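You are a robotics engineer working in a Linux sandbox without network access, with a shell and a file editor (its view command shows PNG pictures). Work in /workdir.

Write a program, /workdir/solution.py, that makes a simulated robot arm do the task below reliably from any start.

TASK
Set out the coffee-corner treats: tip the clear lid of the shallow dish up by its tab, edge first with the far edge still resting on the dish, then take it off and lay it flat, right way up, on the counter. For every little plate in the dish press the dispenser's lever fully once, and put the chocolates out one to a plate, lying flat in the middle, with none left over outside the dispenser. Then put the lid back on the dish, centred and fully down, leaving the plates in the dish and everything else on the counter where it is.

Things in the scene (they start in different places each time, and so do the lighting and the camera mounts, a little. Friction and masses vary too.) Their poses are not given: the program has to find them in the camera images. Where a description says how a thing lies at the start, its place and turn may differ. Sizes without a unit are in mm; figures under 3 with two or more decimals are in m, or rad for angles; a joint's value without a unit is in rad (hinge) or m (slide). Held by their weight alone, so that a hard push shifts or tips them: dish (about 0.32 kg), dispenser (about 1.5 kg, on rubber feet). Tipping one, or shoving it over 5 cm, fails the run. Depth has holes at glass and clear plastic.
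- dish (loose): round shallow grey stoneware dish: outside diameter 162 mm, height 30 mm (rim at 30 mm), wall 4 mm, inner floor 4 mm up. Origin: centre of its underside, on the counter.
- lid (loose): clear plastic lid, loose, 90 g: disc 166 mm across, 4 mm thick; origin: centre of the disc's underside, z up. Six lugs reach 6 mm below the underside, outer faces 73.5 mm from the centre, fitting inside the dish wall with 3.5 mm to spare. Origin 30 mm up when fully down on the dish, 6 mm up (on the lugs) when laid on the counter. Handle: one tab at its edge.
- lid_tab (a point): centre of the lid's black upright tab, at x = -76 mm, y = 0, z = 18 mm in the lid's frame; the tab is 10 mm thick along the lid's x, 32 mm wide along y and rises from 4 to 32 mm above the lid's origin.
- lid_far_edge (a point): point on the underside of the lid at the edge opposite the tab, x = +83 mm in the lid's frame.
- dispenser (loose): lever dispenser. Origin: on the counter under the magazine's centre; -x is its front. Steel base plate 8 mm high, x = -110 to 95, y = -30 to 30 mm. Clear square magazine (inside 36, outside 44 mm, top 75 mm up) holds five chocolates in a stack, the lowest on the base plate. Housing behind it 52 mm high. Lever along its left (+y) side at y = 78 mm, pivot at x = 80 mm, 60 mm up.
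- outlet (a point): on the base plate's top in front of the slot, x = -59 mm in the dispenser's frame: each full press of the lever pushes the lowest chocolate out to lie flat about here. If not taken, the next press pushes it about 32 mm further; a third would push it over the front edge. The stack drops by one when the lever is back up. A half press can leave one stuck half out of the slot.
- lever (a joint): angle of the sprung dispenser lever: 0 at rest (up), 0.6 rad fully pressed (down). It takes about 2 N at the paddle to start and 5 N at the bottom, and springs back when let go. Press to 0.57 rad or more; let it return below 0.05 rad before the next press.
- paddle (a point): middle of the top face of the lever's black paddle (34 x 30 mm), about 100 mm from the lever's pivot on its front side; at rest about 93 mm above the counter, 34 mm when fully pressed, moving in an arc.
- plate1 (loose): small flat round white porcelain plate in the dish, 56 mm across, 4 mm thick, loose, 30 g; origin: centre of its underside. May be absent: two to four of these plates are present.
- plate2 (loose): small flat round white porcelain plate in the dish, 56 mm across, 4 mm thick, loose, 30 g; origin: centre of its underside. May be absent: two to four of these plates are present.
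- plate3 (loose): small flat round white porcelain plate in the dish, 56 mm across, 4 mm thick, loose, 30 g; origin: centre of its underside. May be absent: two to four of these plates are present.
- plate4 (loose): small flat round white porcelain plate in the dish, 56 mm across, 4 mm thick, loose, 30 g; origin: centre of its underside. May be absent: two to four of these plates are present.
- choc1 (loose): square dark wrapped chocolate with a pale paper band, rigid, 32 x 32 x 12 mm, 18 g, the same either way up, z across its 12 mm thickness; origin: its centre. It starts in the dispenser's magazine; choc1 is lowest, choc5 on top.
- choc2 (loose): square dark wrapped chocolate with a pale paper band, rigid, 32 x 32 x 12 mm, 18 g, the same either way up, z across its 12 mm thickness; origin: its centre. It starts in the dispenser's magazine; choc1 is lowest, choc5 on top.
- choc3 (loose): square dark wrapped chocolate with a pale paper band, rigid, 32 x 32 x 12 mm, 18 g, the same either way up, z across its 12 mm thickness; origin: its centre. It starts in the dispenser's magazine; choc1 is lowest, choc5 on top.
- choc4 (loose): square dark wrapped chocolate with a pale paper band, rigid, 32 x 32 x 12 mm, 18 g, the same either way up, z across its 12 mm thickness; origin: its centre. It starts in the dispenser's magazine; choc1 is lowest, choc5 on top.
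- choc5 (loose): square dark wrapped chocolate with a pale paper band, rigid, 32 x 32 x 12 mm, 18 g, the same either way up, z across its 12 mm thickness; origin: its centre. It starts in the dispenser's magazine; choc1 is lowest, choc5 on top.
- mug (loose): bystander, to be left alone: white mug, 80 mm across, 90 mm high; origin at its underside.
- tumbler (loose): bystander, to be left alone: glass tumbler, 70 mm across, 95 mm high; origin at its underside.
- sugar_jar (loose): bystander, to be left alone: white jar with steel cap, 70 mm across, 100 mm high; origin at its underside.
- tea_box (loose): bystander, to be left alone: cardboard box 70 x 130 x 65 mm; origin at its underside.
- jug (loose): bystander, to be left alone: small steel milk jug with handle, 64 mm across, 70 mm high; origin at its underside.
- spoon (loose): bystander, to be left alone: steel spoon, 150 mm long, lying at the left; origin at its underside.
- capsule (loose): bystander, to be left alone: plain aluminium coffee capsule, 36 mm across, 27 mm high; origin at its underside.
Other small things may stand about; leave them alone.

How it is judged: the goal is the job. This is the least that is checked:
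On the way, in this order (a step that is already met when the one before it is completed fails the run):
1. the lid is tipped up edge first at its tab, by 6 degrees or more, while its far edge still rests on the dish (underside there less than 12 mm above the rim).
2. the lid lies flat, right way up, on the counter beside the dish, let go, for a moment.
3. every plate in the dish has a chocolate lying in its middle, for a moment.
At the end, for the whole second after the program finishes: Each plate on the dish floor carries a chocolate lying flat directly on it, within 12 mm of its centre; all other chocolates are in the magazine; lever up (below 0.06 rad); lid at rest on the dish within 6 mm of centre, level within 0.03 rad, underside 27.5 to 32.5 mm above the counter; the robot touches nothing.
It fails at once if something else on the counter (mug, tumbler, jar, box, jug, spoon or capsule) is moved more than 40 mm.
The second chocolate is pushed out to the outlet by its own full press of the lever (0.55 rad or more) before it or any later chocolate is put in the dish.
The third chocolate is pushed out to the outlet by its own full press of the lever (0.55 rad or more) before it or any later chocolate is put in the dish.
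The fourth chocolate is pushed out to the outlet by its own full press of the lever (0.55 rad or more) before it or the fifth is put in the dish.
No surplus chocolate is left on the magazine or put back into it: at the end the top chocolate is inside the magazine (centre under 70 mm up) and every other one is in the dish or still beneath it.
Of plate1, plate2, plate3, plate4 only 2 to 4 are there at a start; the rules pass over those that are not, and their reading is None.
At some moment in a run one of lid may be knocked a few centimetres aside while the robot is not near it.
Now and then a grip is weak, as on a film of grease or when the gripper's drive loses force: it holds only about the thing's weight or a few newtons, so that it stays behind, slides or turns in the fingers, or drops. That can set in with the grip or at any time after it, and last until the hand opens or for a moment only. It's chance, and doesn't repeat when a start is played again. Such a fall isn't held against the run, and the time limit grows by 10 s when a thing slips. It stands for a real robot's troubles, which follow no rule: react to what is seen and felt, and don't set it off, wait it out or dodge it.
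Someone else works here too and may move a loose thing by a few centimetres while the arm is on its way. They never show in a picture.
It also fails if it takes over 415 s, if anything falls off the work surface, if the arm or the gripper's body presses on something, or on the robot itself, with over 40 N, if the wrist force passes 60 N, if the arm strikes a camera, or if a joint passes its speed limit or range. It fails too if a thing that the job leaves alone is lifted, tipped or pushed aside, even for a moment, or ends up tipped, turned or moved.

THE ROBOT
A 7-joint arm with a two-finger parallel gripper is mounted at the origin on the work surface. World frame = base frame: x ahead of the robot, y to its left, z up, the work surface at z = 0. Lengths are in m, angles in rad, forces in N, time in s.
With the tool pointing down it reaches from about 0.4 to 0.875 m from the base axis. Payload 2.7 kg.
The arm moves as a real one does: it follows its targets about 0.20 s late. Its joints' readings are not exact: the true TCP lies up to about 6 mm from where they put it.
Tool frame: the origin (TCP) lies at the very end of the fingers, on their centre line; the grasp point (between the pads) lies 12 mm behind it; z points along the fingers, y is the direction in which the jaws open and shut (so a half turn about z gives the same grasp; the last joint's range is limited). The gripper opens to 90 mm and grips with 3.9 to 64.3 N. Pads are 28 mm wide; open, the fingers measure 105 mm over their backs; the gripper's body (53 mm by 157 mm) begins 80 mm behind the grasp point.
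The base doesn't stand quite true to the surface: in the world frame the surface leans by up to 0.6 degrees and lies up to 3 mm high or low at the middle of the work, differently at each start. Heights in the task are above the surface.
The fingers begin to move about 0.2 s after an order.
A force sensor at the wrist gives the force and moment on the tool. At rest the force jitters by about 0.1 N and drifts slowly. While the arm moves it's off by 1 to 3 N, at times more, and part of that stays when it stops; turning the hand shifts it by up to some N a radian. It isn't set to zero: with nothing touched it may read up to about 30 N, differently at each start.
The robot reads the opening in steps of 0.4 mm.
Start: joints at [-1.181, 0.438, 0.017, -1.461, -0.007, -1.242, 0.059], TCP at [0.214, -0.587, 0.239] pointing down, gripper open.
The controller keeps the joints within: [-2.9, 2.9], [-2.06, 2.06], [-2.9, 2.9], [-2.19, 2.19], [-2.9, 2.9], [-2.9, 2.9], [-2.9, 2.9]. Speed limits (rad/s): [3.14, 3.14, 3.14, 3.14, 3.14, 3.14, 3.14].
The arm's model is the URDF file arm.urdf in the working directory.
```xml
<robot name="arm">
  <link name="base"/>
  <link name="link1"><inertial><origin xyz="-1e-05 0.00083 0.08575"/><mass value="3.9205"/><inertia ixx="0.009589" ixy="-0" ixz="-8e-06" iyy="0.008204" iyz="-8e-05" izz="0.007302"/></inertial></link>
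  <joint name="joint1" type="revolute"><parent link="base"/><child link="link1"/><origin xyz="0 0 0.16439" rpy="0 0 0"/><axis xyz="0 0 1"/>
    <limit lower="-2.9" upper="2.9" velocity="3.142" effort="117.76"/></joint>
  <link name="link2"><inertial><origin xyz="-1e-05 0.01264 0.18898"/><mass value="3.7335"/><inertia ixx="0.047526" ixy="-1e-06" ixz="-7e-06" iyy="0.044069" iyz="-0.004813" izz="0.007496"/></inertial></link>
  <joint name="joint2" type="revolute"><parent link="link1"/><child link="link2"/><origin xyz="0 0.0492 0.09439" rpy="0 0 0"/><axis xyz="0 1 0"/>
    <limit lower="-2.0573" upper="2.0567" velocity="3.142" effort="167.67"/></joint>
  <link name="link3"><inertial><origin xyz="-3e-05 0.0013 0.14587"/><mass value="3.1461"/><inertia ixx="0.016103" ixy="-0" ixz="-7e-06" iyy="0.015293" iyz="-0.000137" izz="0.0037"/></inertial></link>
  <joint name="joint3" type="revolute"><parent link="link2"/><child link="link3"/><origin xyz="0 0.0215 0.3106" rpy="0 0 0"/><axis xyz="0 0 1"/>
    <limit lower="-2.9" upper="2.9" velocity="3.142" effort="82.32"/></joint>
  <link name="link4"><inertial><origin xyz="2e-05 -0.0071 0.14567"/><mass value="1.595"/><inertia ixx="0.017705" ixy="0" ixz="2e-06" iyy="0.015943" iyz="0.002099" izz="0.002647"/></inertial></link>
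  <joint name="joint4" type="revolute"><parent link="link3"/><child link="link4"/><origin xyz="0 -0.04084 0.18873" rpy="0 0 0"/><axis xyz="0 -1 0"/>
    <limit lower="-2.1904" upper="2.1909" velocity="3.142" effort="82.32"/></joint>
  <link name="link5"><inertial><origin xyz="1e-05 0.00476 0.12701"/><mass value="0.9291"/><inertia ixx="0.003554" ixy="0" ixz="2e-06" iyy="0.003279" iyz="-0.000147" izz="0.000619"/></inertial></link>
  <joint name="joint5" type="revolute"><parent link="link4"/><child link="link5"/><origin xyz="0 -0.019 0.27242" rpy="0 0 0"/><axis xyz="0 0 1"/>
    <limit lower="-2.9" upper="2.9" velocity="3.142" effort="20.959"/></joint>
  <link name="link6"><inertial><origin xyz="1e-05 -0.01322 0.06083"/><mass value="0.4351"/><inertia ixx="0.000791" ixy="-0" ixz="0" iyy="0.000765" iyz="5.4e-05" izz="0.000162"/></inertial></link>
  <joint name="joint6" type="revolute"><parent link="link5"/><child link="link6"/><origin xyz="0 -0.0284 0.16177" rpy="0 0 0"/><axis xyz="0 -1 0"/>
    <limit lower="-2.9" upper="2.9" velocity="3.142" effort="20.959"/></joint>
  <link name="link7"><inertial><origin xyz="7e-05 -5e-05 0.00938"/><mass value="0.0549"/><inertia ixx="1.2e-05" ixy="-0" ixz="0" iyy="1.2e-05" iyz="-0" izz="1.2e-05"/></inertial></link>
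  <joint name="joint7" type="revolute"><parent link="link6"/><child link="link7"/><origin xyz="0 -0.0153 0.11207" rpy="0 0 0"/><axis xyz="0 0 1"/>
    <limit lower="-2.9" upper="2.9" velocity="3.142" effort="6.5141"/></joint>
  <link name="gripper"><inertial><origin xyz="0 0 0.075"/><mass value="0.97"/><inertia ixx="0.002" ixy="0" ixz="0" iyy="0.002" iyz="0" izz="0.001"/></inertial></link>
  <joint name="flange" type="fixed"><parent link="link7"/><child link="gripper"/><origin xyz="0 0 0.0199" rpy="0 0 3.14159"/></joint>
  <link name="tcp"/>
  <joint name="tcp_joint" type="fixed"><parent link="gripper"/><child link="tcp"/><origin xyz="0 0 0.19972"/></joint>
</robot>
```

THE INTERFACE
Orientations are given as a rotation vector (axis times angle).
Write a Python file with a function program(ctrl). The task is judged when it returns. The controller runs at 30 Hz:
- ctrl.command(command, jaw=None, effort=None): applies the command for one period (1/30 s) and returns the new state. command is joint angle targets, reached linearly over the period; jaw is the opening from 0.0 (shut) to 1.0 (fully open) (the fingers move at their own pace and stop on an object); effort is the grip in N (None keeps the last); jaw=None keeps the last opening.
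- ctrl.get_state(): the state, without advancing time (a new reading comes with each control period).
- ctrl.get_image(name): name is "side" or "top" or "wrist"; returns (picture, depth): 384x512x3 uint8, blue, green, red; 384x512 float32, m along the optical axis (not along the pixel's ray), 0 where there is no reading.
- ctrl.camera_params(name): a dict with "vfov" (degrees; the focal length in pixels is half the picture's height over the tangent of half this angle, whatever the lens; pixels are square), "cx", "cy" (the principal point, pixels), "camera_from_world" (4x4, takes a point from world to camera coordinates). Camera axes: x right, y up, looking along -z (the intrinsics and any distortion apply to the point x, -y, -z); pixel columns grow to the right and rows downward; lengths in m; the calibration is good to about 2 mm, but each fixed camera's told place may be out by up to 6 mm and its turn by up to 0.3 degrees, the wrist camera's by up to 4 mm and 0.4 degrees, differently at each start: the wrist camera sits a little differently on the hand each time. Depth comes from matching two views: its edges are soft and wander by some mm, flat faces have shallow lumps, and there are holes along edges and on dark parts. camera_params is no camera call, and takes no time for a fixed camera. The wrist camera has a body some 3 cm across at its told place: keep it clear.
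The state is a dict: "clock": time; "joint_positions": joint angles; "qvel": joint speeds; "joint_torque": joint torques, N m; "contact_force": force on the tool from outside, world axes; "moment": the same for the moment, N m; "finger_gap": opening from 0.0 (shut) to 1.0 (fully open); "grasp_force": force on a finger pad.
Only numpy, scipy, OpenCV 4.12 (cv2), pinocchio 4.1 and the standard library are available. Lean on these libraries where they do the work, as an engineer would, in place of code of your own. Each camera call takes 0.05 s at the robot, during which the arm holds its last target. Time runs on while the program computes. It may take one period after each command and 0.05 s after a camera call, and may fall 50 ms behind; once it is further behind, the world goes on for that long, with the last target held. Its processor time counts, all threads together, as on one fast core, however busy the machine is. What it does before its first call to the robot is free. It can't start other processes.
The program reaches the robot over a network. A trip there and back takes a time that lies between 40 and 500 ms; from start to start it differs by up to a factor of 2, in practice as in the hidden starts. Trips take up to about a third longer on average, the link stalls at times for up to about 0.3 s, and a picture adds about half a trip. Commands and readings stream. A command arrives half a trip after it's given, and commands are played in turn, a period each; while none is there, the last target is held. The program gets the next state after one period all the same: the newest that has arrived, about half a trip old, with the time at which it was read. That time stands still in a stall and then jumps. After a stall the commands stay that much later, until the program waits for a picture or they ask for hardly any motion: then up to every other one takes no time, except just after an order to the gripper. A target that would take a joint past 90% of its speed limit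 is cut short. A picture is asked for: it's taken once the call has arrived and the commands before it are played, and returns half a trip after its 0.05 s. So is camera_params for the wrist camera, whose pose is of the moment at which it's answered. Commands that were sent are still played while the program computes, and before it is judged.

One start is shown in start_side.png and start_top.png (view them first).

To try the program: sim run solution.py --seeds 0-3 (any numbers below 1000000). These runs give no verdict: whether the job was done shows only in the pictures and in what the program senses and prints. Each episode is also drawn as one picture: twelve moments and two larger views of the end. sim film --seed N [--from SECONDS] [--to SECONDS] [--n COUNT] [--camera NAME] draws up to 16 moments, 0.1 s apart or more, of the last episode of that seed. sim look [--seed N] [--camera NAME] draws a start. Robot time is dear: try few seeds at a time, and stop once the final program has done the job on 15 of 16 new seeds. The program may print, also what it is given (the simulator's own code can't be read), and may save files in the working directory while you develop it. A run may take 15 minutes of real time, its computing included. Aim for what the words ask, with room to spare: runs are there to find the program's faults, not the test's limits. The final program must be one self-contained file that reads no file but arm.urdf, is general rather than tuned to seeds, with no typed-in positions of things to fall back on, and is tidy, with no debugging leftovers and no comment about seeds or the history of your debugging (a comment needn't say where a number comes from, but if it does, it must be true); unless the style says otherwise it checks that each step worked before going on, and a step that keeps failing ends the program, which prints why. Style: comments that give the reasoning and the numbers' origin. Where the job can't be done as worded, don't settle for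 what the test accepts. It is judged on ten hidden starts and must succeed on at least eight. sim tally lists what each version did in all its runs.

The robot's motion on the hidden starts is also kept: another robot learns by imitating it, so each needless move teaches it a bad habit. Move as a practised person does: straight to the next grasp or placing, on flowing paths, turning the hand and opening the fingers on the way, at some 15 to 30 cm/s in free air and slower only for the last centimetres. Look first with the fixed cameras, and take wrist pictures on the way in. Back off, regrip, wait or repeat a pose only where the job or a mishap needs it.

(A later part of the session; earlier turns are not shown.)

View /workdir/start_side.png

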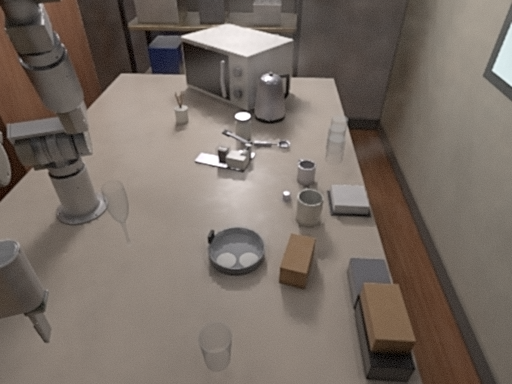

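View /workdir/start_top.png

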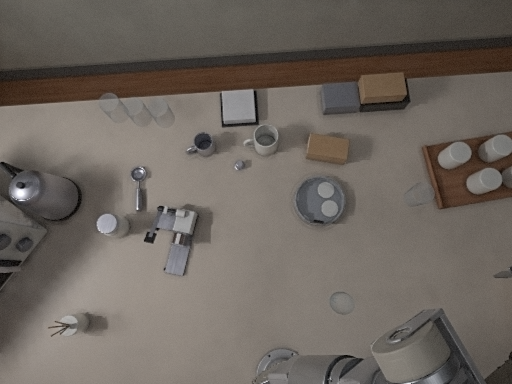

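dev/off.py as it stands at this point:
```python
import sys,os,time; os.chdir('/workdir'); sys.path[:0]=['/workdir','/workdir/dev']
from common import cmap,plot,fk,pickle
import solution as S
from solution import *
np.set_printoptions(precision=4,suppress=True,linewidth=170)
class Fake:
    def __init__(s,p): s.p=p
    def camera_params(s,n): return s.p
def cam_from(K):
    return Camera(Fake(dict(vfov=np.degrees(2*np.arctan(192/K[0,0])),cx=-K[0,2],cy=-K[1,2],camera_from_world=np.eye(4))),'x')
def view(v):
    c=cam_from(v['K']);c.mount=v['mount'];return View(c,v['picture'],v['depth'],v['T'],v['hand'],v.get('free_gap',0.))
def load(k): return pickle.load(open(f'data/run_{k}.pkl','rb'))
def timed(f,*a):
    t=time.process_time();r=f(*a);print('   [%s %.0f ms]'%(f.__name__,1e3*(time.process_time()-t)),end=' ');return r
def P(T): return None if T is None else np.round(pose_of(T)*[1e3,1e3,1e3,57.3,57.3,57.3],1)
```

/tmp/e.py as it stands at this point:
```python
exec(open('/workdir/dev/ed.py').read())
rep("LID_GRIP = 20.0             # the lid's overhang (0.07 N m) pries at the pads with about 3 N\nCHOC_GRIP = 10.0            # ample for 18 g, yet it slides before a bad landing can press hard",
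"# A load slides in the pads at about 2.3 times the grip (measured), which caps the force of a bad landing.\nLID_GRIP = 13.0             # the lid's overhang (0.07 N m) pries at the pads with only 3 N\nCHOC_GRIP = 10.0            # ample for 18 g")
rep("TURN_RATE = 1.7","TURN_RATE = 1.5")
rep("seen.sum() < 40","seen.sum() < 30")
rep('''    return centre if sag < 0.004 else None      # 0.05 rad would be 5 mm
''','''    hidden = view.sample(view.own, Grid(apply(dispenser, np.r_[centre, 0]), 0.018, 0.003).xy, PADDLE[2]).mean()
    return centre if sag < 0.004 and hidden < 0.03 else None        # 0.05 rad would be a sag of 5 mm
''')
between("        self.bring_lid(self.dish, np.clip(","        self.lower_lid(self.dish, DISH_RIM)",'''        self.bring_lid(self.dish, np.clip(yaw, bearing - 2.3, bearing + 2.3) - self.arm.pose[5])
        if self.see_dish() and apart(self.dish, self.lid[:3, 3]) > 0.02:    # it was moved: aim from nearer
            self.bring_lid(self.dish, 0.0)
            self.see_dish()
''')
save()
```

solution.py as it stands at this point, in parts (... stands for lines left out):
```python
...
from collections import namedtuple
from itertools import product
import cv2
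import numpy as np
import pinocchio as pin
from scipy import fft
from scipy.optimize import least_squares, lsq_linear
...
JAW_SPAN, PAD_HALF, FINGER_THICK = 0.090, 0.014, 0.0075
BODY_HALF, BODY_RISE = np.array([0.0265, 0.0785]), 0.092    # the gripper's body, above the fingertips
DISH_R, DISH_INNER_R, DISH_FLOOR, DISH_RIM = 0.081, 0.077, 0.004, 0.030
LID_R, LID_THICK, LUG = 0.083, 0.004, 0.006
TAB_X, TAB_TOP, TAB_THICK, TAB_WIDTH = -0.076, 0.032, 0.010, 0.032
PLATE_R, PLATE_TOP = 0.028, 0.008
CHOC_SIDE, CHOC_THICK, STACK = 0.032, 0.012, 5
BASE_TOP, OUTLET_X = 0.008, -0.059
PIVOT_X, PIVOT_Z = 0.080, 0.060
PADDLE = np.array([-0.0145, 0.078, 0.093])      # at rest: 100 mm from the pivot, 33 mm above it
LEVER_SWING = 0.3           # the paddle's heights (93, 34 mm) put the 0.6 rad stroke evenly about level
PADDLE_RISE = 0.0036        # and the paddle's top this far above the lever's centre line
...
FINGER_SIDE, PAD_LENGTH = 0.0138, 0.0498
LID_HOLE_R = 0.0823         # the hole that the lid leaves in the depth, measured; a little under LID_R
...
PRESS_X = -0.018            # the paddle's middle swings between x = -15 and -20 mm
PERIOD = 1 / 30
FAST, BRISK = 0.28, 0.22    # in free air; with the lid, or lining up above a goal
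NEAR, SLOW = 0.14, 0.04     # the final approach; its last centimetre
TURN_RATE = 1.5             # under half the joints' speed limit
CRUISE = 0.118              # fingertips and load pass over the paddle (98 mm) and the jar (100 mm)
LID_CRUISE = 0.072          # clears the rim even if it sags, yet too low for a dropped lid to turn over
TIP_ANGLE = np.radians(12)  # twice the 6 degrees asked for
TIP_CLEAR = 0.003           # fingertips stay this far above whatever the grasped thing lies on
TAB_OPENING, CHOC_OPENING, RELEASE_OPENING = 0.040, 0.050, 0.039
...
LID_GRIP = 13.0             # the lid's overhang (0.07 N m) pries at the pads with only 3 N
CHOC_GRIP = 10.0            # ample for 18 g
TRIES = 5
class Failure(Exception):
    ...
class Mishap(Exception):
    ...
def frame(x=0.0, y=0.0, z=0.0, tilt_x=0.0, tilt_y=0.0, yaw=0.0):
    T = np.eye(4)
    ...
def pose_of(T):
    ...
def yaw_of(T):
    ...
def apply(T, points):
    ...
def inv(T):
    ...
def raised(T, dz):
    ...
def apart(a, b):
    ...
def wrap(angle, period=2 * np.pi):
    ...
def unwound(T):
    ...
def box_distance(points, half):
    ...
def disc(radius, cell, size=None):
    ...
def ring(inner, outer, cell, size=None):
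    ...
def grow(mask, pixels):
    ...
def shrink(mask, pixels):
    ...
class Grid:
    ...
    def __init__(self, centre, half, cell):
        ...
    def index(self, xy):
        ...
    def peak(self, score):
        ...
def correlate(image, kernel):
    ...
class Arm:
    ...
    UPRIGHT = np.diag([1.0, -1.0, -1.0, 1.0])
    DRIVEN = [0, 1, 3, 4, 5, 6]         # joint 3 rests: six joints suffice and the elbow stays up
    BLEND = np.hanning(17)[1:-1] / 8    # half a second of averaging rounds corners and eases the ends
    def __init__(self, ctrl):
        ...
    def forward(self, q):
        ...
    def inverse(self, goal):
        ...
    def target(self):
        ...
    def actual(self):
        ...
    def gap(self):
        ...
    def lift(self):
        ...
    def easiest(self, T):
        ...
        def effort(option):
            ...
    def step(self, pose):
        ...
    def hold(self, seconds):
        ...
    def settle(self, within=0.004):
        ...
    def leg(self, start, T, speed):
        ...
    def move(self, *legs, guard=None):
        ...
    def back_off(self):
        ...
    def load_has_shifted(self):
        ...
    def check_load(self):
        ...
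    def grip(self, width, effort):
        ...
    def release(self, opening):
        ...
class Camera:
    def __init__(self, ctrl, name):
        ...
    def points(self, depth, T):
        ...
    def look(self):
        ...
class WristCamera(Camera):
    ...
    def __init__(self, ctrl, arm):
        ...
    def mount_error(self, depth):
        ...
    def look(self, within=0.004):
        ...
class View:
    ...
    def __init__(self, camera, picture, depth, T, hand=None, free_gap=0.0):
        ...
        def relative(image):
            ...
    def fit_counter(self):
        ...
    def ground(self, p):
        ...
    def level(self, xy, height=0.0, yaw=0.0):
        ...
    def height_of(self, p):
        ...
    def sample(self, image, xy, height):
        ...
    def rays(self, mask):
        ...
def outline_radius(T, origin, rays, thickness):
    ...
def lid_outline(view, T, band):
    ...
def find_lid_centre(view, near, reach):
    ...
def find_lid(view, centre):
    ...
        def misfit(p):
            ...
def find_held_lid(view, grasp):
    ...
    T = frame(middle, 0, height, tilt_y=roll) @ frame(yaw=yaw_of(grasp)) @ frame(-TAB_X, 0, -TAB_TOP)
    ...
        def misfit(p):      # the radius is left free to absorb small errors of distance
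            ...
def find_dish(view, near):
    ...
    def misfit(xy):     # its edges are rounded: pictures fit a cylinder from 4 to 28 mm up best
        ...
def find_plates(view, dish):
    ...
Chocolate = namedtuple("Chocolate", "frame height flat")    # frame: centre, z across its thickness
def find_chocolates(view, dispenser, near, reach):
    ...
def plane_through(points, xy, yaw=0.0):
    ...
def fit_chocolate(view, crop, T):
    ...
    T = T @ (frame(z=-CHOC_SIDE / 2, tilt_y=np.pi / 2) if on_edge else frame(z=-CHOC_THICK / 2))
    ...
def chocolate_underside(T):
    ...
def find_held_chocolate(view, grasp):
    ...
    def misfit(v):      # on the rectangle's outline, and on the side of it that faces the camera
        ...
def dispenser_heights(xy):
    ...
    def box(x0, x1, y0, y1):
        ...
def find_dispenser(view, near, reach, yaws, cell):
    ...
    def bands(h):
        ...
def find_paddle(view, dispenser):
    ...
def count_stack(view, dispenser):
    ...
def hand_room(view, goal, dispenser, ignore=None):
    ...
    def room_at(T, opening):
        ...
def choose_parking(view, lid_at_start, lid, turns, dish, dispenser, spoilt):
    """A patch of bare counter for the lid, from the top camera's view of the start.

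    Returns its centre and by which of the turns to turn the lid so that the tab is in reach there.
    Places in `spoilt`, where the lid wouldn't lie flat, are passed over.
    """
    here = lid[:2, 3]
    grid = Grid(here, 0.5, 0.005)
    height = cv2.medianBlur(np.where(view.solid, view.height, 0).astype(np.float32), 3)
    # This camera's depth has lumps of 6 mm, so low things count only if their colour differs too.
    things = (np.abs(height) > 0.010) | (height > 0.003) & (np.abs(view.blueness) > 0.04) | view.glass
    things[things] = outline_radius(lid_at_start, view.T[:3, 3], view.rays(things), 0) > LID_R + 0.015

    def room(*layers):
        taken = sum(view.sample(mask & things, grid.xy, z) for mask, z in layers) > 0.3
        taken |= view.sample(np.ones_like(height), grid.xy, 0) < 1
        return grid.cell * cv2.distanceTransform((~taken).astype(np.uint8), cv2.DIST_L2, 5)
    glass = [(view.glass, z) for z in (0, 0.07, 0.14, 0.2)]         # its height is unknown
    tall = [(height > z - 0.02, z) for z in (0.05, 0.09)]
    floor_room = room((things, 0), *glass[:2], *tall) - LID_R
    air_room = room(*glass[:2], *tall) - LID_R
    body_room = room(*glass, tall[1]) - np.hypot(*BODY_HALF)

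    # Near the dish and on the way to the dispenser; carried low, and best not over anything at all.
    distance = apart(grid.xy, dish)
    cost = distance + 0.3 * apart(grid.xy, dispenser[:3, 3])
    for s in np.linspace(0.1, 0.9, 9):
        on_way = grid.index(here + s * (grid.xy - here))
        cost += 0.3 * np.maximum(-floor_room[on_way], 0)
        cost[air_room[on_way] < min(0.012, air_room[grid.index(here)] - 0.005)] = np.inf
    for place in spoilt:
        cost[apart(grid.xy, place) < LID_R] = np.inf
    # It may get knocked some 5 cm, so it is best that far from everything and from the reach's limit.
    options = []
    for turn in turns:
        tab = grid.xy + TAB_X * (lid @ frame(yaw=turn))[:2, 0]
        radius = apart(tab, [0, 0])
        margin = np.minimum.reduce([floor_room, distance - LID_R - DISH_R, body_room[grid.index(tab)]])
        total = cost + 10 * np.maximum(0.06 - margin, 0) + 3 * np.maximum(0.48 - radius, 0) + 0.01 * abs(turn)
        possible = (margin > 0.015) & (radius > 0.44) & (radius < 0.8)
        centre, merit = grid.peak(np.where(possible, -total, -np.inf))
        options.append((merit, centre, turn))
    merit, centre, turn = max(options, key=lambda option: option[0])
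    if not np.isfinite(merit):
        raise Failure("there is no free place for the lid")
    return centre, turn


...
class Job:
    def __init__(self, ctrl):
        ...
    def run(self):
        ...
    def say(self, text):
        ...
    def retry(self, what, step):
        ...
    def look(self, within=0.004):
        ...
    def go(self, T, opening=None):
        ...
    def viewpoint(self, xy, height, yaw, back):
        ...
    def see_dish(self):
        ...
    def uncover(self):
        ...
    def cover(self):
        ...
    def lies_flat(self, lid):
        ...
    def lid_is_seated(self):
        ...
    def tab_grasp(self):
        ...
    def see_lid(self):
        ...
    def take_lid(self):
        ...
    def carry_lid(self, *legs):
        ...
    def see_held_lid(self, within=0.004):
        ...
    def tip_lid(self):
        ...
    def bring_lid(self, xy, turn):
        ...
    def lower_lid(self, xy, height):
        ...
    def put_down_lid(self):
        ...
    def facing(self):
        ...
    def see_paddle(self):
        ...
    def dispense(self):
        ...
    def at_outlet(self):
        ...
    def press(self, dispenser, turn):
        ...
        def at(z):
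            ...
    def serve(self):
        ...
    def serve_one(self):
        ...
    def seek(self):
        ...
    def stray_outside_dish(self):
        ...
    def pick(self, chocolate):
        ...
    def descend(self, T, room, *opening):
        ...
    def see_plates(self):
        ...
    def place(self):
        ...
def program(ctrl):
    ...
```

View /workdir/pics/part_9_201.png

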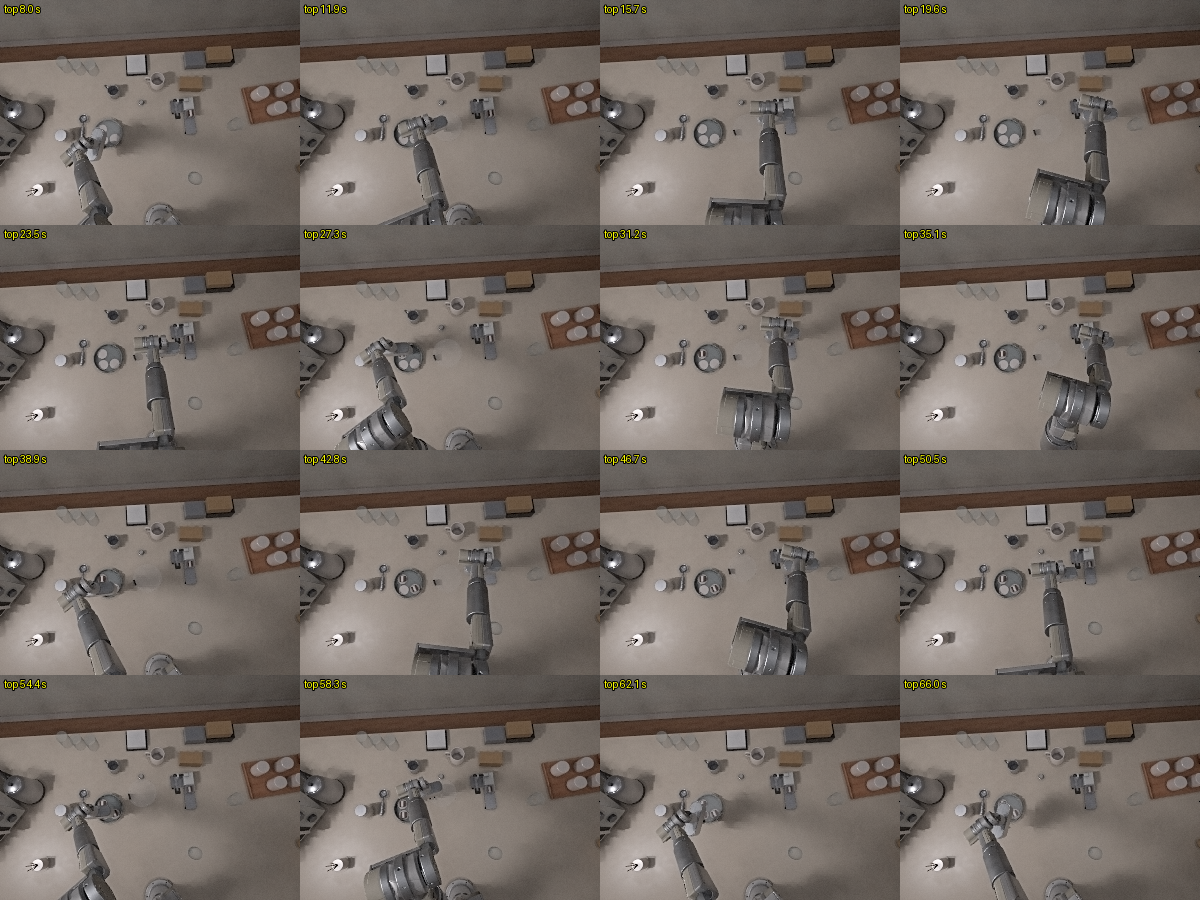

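```bash
cd /workdir && sim film --seed 201 --from 45.5 --to 47.2 --n 2 --camera top && sim film --seed 201 --from 28 --to 55 --n 2 --camera top && python3 - <<'E'
import cv2,glob,os,numpy as np
fs=sorted(glob.glob('pics/part_*_201.png'),key=os.path.getmtime)[-2:]
R=[]
for f in fs:
    im=cv2.imread(f);R.append(np.hstack([cv2.resize(im[160:320,170+o:400+o],None,fx=3.5,fy=3.5,interpolation=cv2.INTER_CUBIC) for o in (0,600)]))
im=np.vstack(R).astype(np.float32);cv2.imwrite('/tmp/d.png',np.clip((im-60)*2,0,255))
E
cat dev/park.py
```

View /tmp/d.png

```text
picture: /workdir/pics/part_10_201.png
picture: /workdir/pics/part_11_201.png
import sys,glob; sys.path.insert(0,'/workdir/dev')
from off import *
I=[]
for f in sorted(glob.glob('data/run_*.pkl'),key=os.path.getmtime)[-int(sys.argv[1]):]:
    L=pickle.load(open(f,'rb'));r=L['views'][0];v=view(r);m=np.array([.55,0]);c=find_lid_centre(v,m,.55);lid=find_lid(v,c);ds=find_dispenser(v,m,.55,np.radians(np.arange(-180,180,10)),.006)
    im=r['picture'].copy()
    def px(p): u=apply(inv(v.T),p)@v.camera.K.T;return np.rint(u[...,:2]/u[...,2:]).astype(np.int32)
    if lid is None: print(f,'no tab');lid=v.level(c,.03,np.arctan2(c[1],c[0]))
    A=type('C',(),dict(get_state=lambda s:dict(joint_positions=[-1.181,0.438,0.017,-1.461,-0.007,-1.242,0.059])));g=Arm(A()).easiest(lid@frame(TAB_X,yaw=np.pi/2));p,turn=timed(choose_parking,v,lid,lid,np.linspace(0,unwound(ds)[5]-unwound(g)[5],5),c,ds,[]);print(f,np.degrees([unwound(g)[5],turn]).round(),p);lid=lid@frame(yaw=turn);a=np.linspace(0,6.28,40);cv2.polylines(im,[px(np.c_[p+LID_R*np.c_[np.cos(a),np.sin(a)],0*a])],True,(0,255,0));cv2.circle(im,tuple(px(np.r_[p+TAB_X*lid[:2,0],0]).tolist()),3,(0,0,255),-1)
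    cv2.polylines(im,[px(apply(ds,[[-.11,-.03,0],[.095,-.03,0],[.095,.1,0],[.022,.1,0],[.022,.03,0],[-.11,.03,0]]))],True,(255,0,0));cv2.putText(im,f[-10:-4],(70,100),0,.5,(0,255,255));I.append(im[80:340,60:470])
while len(I)%4: I.append(0*I[0])
cv2.imwrite('/tmp/a.png',np.vstack([np.hstack(I[k:k+4]) for k in range(0,len(I),4)]))
[ WARN:0@0.525] global loadsave.cpp:1063 imwrite_ Unsupported depth image for selected encoder is fallbacked to CV_8U.
```

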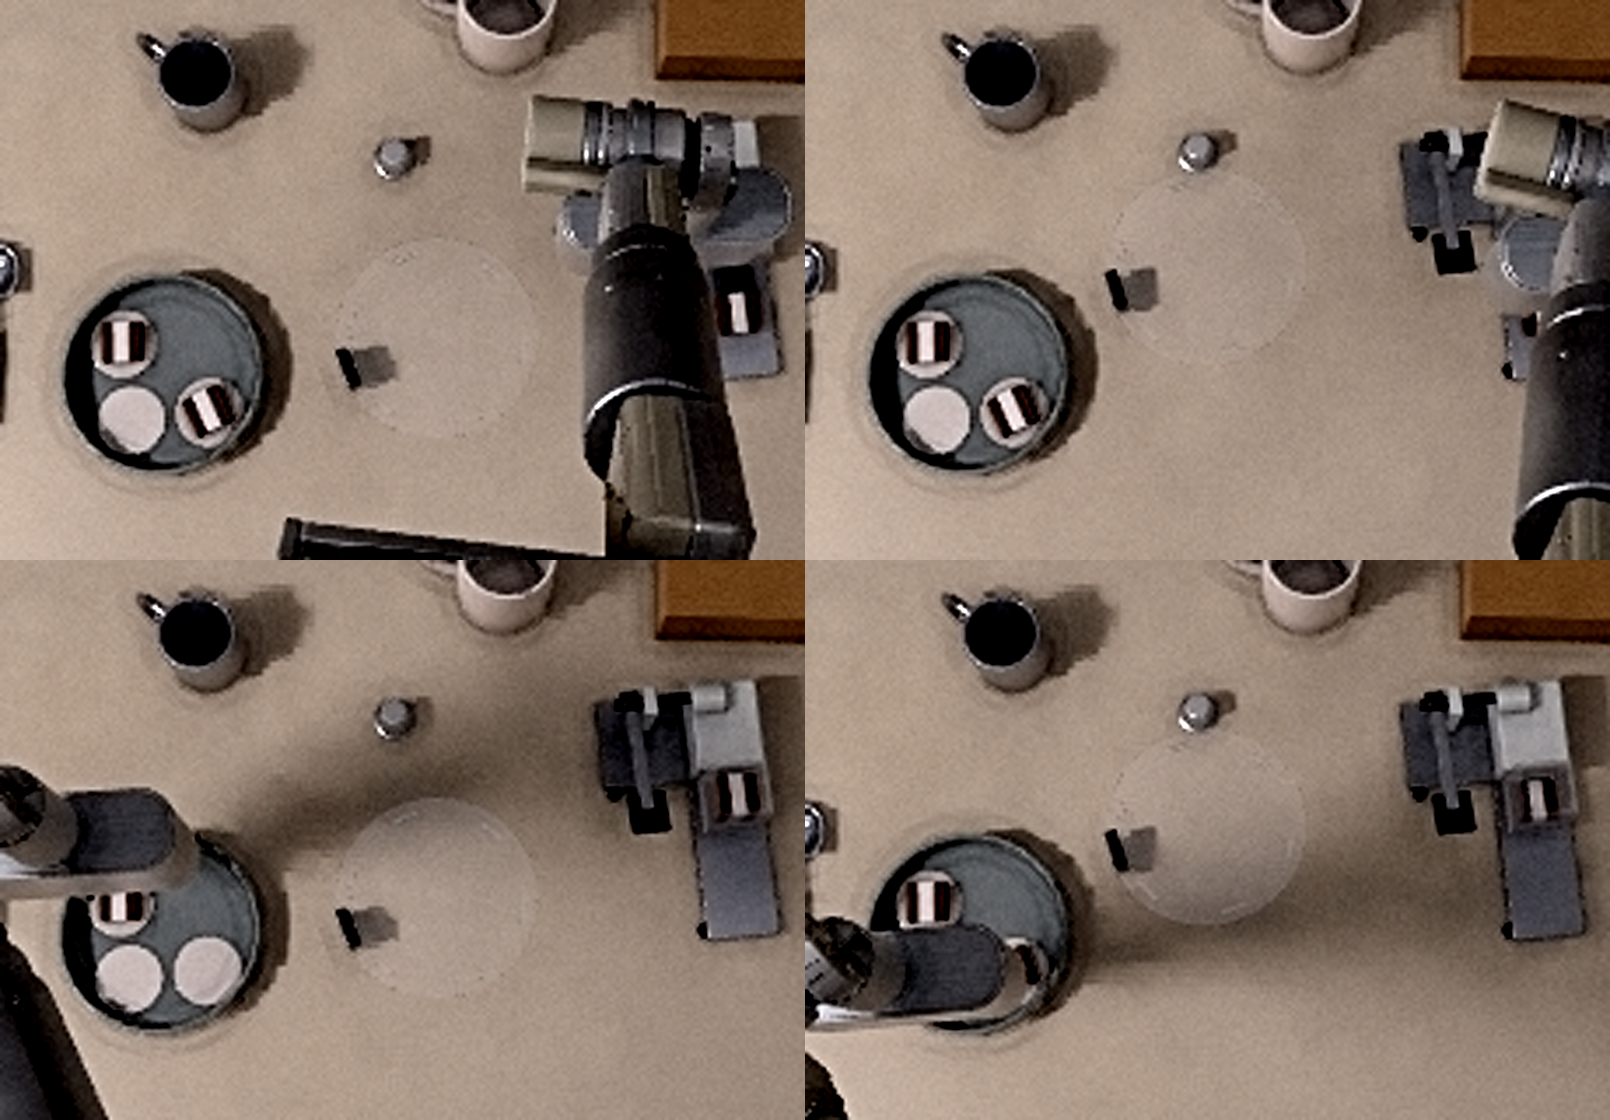

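```bash
cd /workdir && cp solution.py dev/solution_v15.py && python3 - <<'E'
exec(open('/workdir/dev/ed.py').read())
between('''    # It may get knocked some 5 cm''','''        possible = (margin''','''    # It may get knocked aside, into something or out of reach: lid and hand need room for that.
    options, lid_room = [], np.minimum(floor_room, distance - DISH_R - LID_R)
    finger_room = lid_room + LID_R - (TAB_OPENING / 2 + FINGER_THICK)
    for turn in turns:
        tab = grid.xy + TAB_X * (lid @ frame(yaw=turn))[:2, 0]
        radius = apart(tab, [0, 0])
        margin = np.minimum(lid_room, np.minimum(finger_room, body_room)[grid.index(tab)])
        total = cost + 10 * np.maximum(KNOCK - margin, 0) + 3 * np.maximum(0.48 - radius, 0) + 0.01 * abs(turn)
''')
rep('''TRIES = 5
''','''KNOCK = 0.085               # room kept round the parked lid: knocks of up to 7 cm were measured
TRIES = 5
''')
save()
E
sed -i 's/options.append((merit, centre, turn))/options.append((merit, centre, turn))/' solution.py
python3 - <<'E'
s=open('/workdir/dev/park.py').read()
s=s.replace("from off import *","from off import *\nsrc=open('/workdir/solution.py').read().replace('options.append((merit, centre, turn))','options.append((merit, centre, turn, margin[grid.index(centre)], lid_room[grid.index(centre)], radius[grid.index(centre)]))').replace('merit, centre, turn = max(options, key=lambda option: option[0])','merit, centre, turn, *x = max(options, key=lambda option: option[0]);print(\"margin,lid,radius,carry\",np.round(x,3),round(float(apart(centre,dish)),2),end=\" \")');G={};exec(src,G);choose_parking=G['choose_parking']",1)
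open('/workdir/dev/park2.py','w').write(s)
E
python3 dev/park2.py 16
```

View /tmp/a.png

```text
margin,lid,radius,carry [0.085 0.085 0.509] 0.25    [choose_parking 103 ms] data/run_309423.pkl [ 59. -79.] [0.4641 0.0647]
margin,lid,radius,carry [0.085 0.089 0.484] 0.26    [choose_parking 115 ms] data/run_313512.pkl [-92.  82.] [ 0.4714 -0.0822]
margin,lid,radius,carry [0.086 0.087 0.477] 0.26    [choose_parking 103 ms] data/run_310059.pkl [ 46. -42.] [0.4678 0.0403]
margin,lid,radius,carry [0.088 0.088 0.482] 0.25    [choose_parking 92 ms] data/run_310437.pkl [-71.  18.] [ 0.5346 -0.0412]
margin,lid,radius,carry [0.072 0.072 0.447] 0.24    [choose_parking 88 ms] data/run_293770.pkl [-127.  102.] [ 0.4688 -0.0228]
margin,lid,radius,carry [0.086 0.087 0.491] 0.25    [choose_parking 85 ms] data/run_347619.pkl [ 51. -46.] [0.4915 0.0062]
margin,lid,radius,carry [0.085 0.085 0.48 ] 0.25    [choose_parking 85 ms] data/run_335869.pkl [ 79. -89.] [0.2784 0.3058]
margin,lid,radius,carry [0.084 0.084 0.473] 0.27    [choose_parking 113 ms] data/run_312308.pkl [-134.  114.] [ 0.4896 -0.0235]
margin,lid,radius,carry [0.083 0.084 0.471] 0.26    [choose_parking 130 ms] data/run_319809.pkl [-102.  112.] [0.4574 0.0808]
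margin,lid,radius,carry [0.075 0.075 0.479] 0.24    [choose_parking 91 ms] data/run_346453.pkl [ 68. -29.] [ 0.5254 -0.1012]
margin,lid,radius,carry [0.086 0.086 0.483] 0.25    [choose_parking 78 ms] data/run_303391.pkl [ 39. -25.] [0.3476 0.2806]
margin,lid,radius,carry [0.081 0.081 0.451] 0.25    [choose_parking 97 ms] data/run_311715.pkl [-118.  108.] [0.4606 0.0186]
margin,lid,radius,carry [0.085 0.085 0.479] 0.27    [choose_parking 100 ms] data/run_311879.pkl [ 59. -59.] [0.4589 0.0603]
margin,lid,radius,carry [0.086 0.086 0.488] 0.25    [choose_parking 109 ms] data/run_340378.pkl [ 75. -75.] [0.3238 0.2885]
margin,lid,radius,carry [0.086 0.086 0.493] 0.25    [choose_parking 76 ms] data/run_301362.pkl [-82.  54.] [ 0.4944 -0.1151]
margin,lid,radius,carry [0.086 0.086 0.462] 0.42    [choose_parking 95 ms] data/run_310600.pkl [-78.   0.] [0.2737 0.4328]
```

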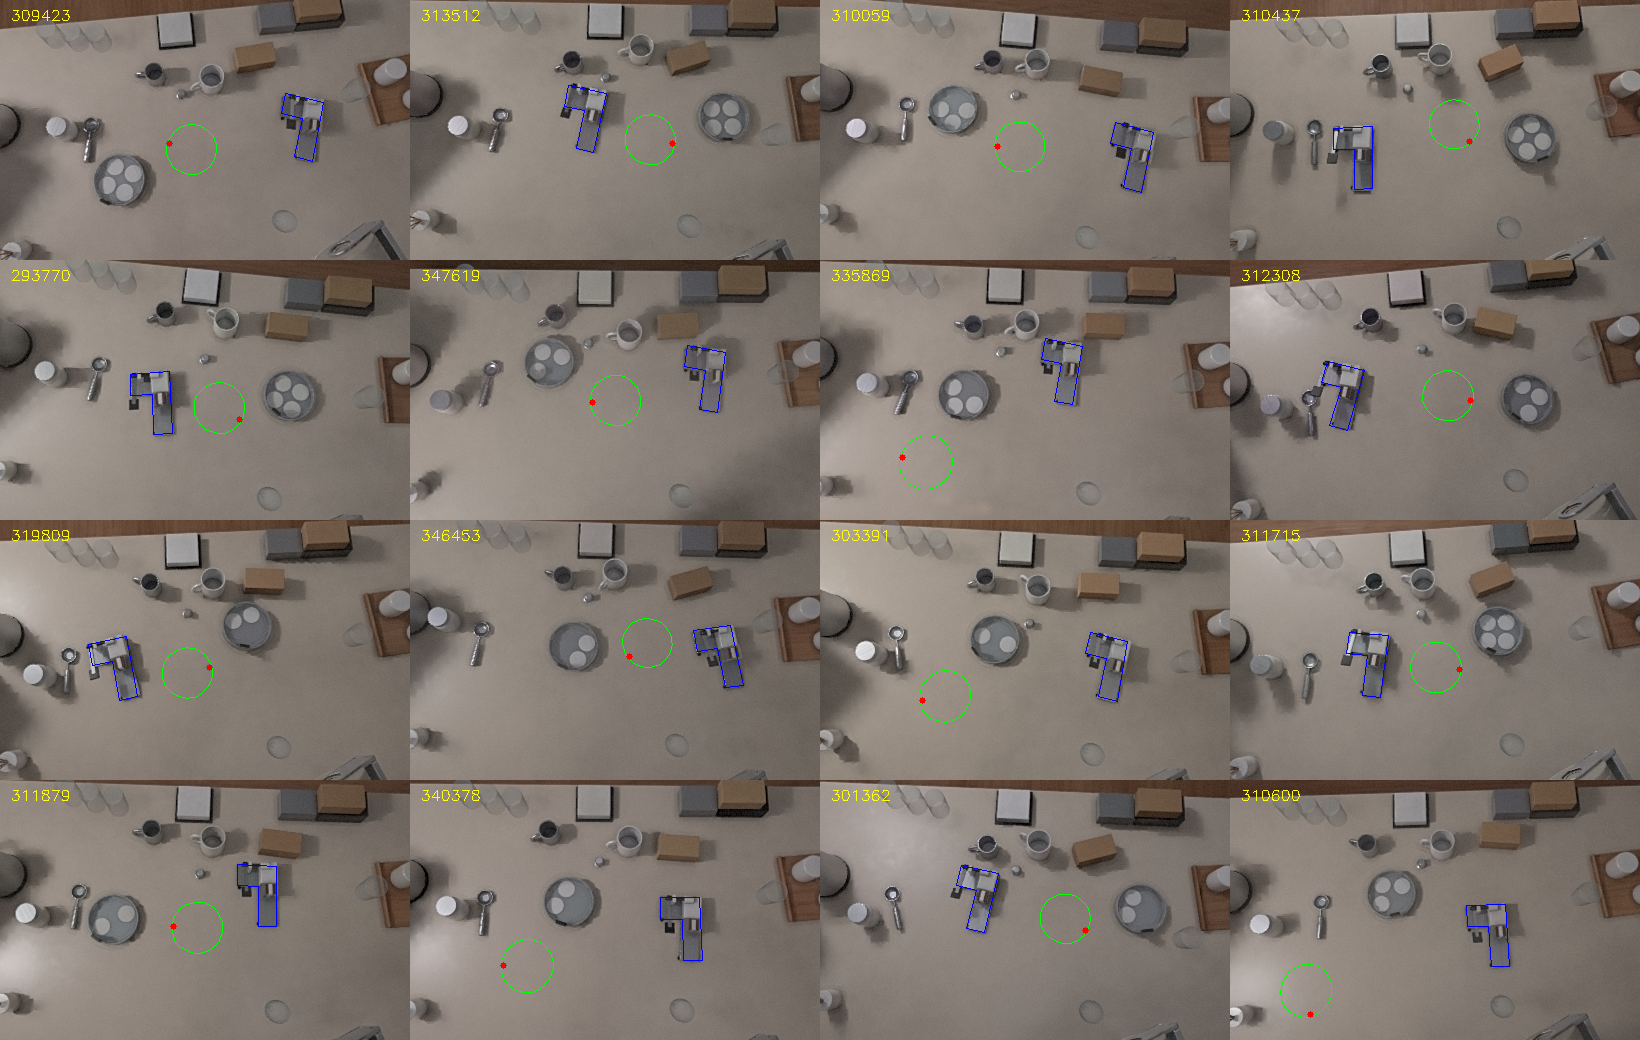

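```bash
cd /workdir && python3 - <<'E'
exec(open('/workdir/dev/ed.py').read())
between('''    # Near the dish and on the way''','''    for s in np.linspace(0.1''','''    # Beside the dish (4 to 14 cm from it) and on the way to the dispenser.
    gap = apart(grid.xy, dish) - DISH_R - LID_R
    cost = gap + 10 * np.maximum(np.abs(gap - 0.09) - 0.05, 0) + 0.3 * apart(grid.xy, dispenser[:3, 3])
    # It is carried low: never over tall things, and best not over anything at all.
''')
between('''    # It may get knocked aside''','''        centre, merit = grid.peak''','''    # It may get knocked aside, into something or out of reach: lid and hand need room for that.
    finger_room = np.minimum(floor_room, gap) + LID_R - (TAB_OPENING / 2 + FINGER_THICK)
    options = []
    for turn in turns:
        tab = grid.xy + TAB_X * (lid @ frame(yaw=turn))[:2, 0]
        radius = apart(tab, [0, 0])
        margin = np.minimum(floor_room, np.minimum(finger_room, body_room)[grid.index(tab)])
        total = cost + 10 * np.maximum(KNOCK - margin, 0) + 3 * np.maximum(0.48 - radius, 0) + abs(turn) / 100
        possible = (np.minimum(margin, gap) > 0.015) & (radius > 0.44) & (radius < 0.8)
''')
save()
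E
sed -i 's/lid_room\[grid/floor_room[grid/' dev/park2.py; python3 dev/park2.py 16; sed -n '/^def choose_parking/,/^# ----/p' solution.py
```

View /tmp/a.png

```text
margin,lid,radius,carry [0.087 0.089 0.519] 0.25    [choose_parking 105 ms] data/run_309423.pkl [ 59. -79.] [0.4741 0.0697]
margin,lid,radius,carry [0.085 0.096 0.483] 0.22    [choose_parking 99 ms] data/run_313512.pkl [-92.  41.] [ 0.5164 -0.1072]
margin,lid,radius,carry [0.099 0.123 0.482] 0.2    [choose_parking 94 ms] data/run_310059.pkl [ 46. -42.] [0.3778 0.2303]
margin,lid,radius,carry [0.088 0.09  0.483] 0.25    [choose_parking 104 ms] data/run_310437.pkl [-71.  18.] [ 0.5346 -0.0462]
margin,lid,radius,carry [0.074 0.077 0.443] 0.23    [choose_parking 79 ms] data/run_293770.pkl [-127.  102.] [ 0.4638 -0.0278]
margin,lid,radius,carry [0.086 0.086 0.48 ] 0.23    [choose_parking 94 ms] data/run_347619.pkl [ 51. -31.] [0.4965 0.0262]
margin,lid,radius,carry [0.085 0.089 0.479] 0.2    [choose_parking 106 ms] data/run_335869.pkl [ 79. -89.] [0.3134 0.2758]
margin,lid,radius,carry [0.087 0.087 0.471] 0.21    [choose_parking 108 ms] data/run_312308.pkl [-134.    0.] [ 0.5246 -0.0935]
margin,lid,radius,carry [0.085 0.087 0.459] 0.23    [choose_parking 111 ms] data/run_319809.pkl [-102.   84.] [0.4824 0.0608]
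margin,lid,radius,carry [0.087 0.087 0.473] 0.22    [choose_parking 106 ms] data/run_346453.pkl [68.  0.] [ 0.5404 -0.0812]
margin,lid,radius,carry [0.106 0.129 0.483] 0.2    [choose_parking 81 ms] data/run_303391.pkl [ 39. -37.] [0.3726 0.2356]
margin,lid,radius,carry [0.085 0.089 0.442] 0.25    [choose_parking 120 ms] data/run_311715.pkl [-118.  108.] [0.4506 0.0136]
margin,lid,radius,carry [0.085 0.085 0.479] 0.27    [choose_parking 107 ms] data/run_311879.pkl [ 59. -59.] [0.4589 0.0603]
margin,lid,radius,carry [0.099 0.115 0.48 ] 0.2    [choose_parking 78 ms] data/run_340378.pkl [ 75. -75.] [0.3538 0.2485]
margin,lid,radius,carry [0.086 0.089 0.48 ] 0.23    [choose_parking 77 ms] data/run_301362.pkl [-82.  36.] [ 0.4944 -0.1401]
margin,lid,radius,carry [0.069 0.069 0.441] 0.2    [choose_parking 89 ms] data/run_310600.pkl [-78.  78.] [0.4087 0.2428]
def choose_parking(view, lid_at_start, lid, turns, dish, dispenser, spoilt):
    """A patch of bare counter for the lid, from the top camera's view of the start.

    Returns its centre and by which of the turns to turn the lid so that the tab is in reach there.
    Places in `spoilt`, where the lid wouldn't lie flat, are passed over.
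    """
    here = lid[:2, 3]
    grid = Grid(here, 0.5, 0.005)
    height = cv2.medianBlur(np.where(view.solid, view.height, 0).astype(np.float32), 3)
    # This camera's depth has lumps of 6 mm, so low things count only if their colour differs too.
    things = (np.abs(height) > 0.010) | (height > 0.003) & (np.abs(view.blueness) > 0.04) | view.glass
    things[things] = outline_radius(lid_at_start, view.T[:3, 3], view.rays(things), 0) > LID_R + 0.015

    def room(*layers):
        taken = sum(view.sample(mask & things, grid.xy, z) for mask, z in layers) > 0.3
        taken |= view.sample(np.ones_like(height), grid.xy, 0) < 1
        return grid.cell * cv2.distanceTransform((~taken).astype(np.uint8), cv2.DIST_L2, 5)
    glass = [(view.glass, z) for z in (0, 0.07, 0.14, 0.2)]         # its height is unknown
    tall = [(height > z - 0.02, z) for z in (0.05, 0.09)]
    floor_room = room((things, 0), *glass[:2], *tall) - LID_R
    air_room = room(*glass[:2], *tall) - LID_R
    body_room = room(*glass, tall[1]) - np.hypot(*BODY_HALF)

    # Beside the dish (4 to 14 cm from it) and on the way to the dispenser.
    gap = apart(grid.xy, dish) - DISH_R - LID_R
    cost = gap + 10 * np.maximum(np.abs(gap - 0.09) - 0.05, 0) + 0.3 * apart(grid.xy, dispenser[:3, 3])
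    # It is carried low: never over tall things, and best not over anything at all.
    for s in np.linspace(0.1, 0.9, 9):
        on_way = grid.index(here + s * (grid.xy - here))
        cost += 0.3 * np.maximum(-floor_room[on_way], 0)
        cost[air_room[on_way] < min(0.012, air_room[grid.index(here)] - 0.005)] = np.inf
    for place in spoilt:
        cost[apart(grid.xy, place) < LID_R] = np.inf
    # It may get knocked aside, into something or out of reach: lid and hand need room for that.
    finger_room = np.minimum(floor_room, gap) + LID_R - (TAB_OPENING / 2 + FINGER_THICK)
    options = []
    for turn in turns:
        tab = grid.xy + TAB_X * (lid @ frame(yaw=turn))[:2, 0]
        radius = apart(tab, [0, 0])
        margin = np.minimum(floor_room, np.minimum(finger_room, body_room)[grid.index(tab)])
        total = cost + 10 * np.maximum(KNOCK - margin, 0) + 3 * np.maximum(0.48 - radius, 0) + abs(turn) / 100
        possible = (np.minimum(margin, gap) > 0.015) & (radius > 0.44) & (radius < 0.8)
        centre, merit = grid.peak(np.where(possible, -total, -np.inf))
        options.append((merit, centre, turn))
    merit, centre, turn = max(options, key=lambda option: option[0])
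    if not np.isfinite(merit):
        raise Failure("there is no free place for the lid")
    return centre, turn


# --------------------------------------------------------------------------------------- job
```

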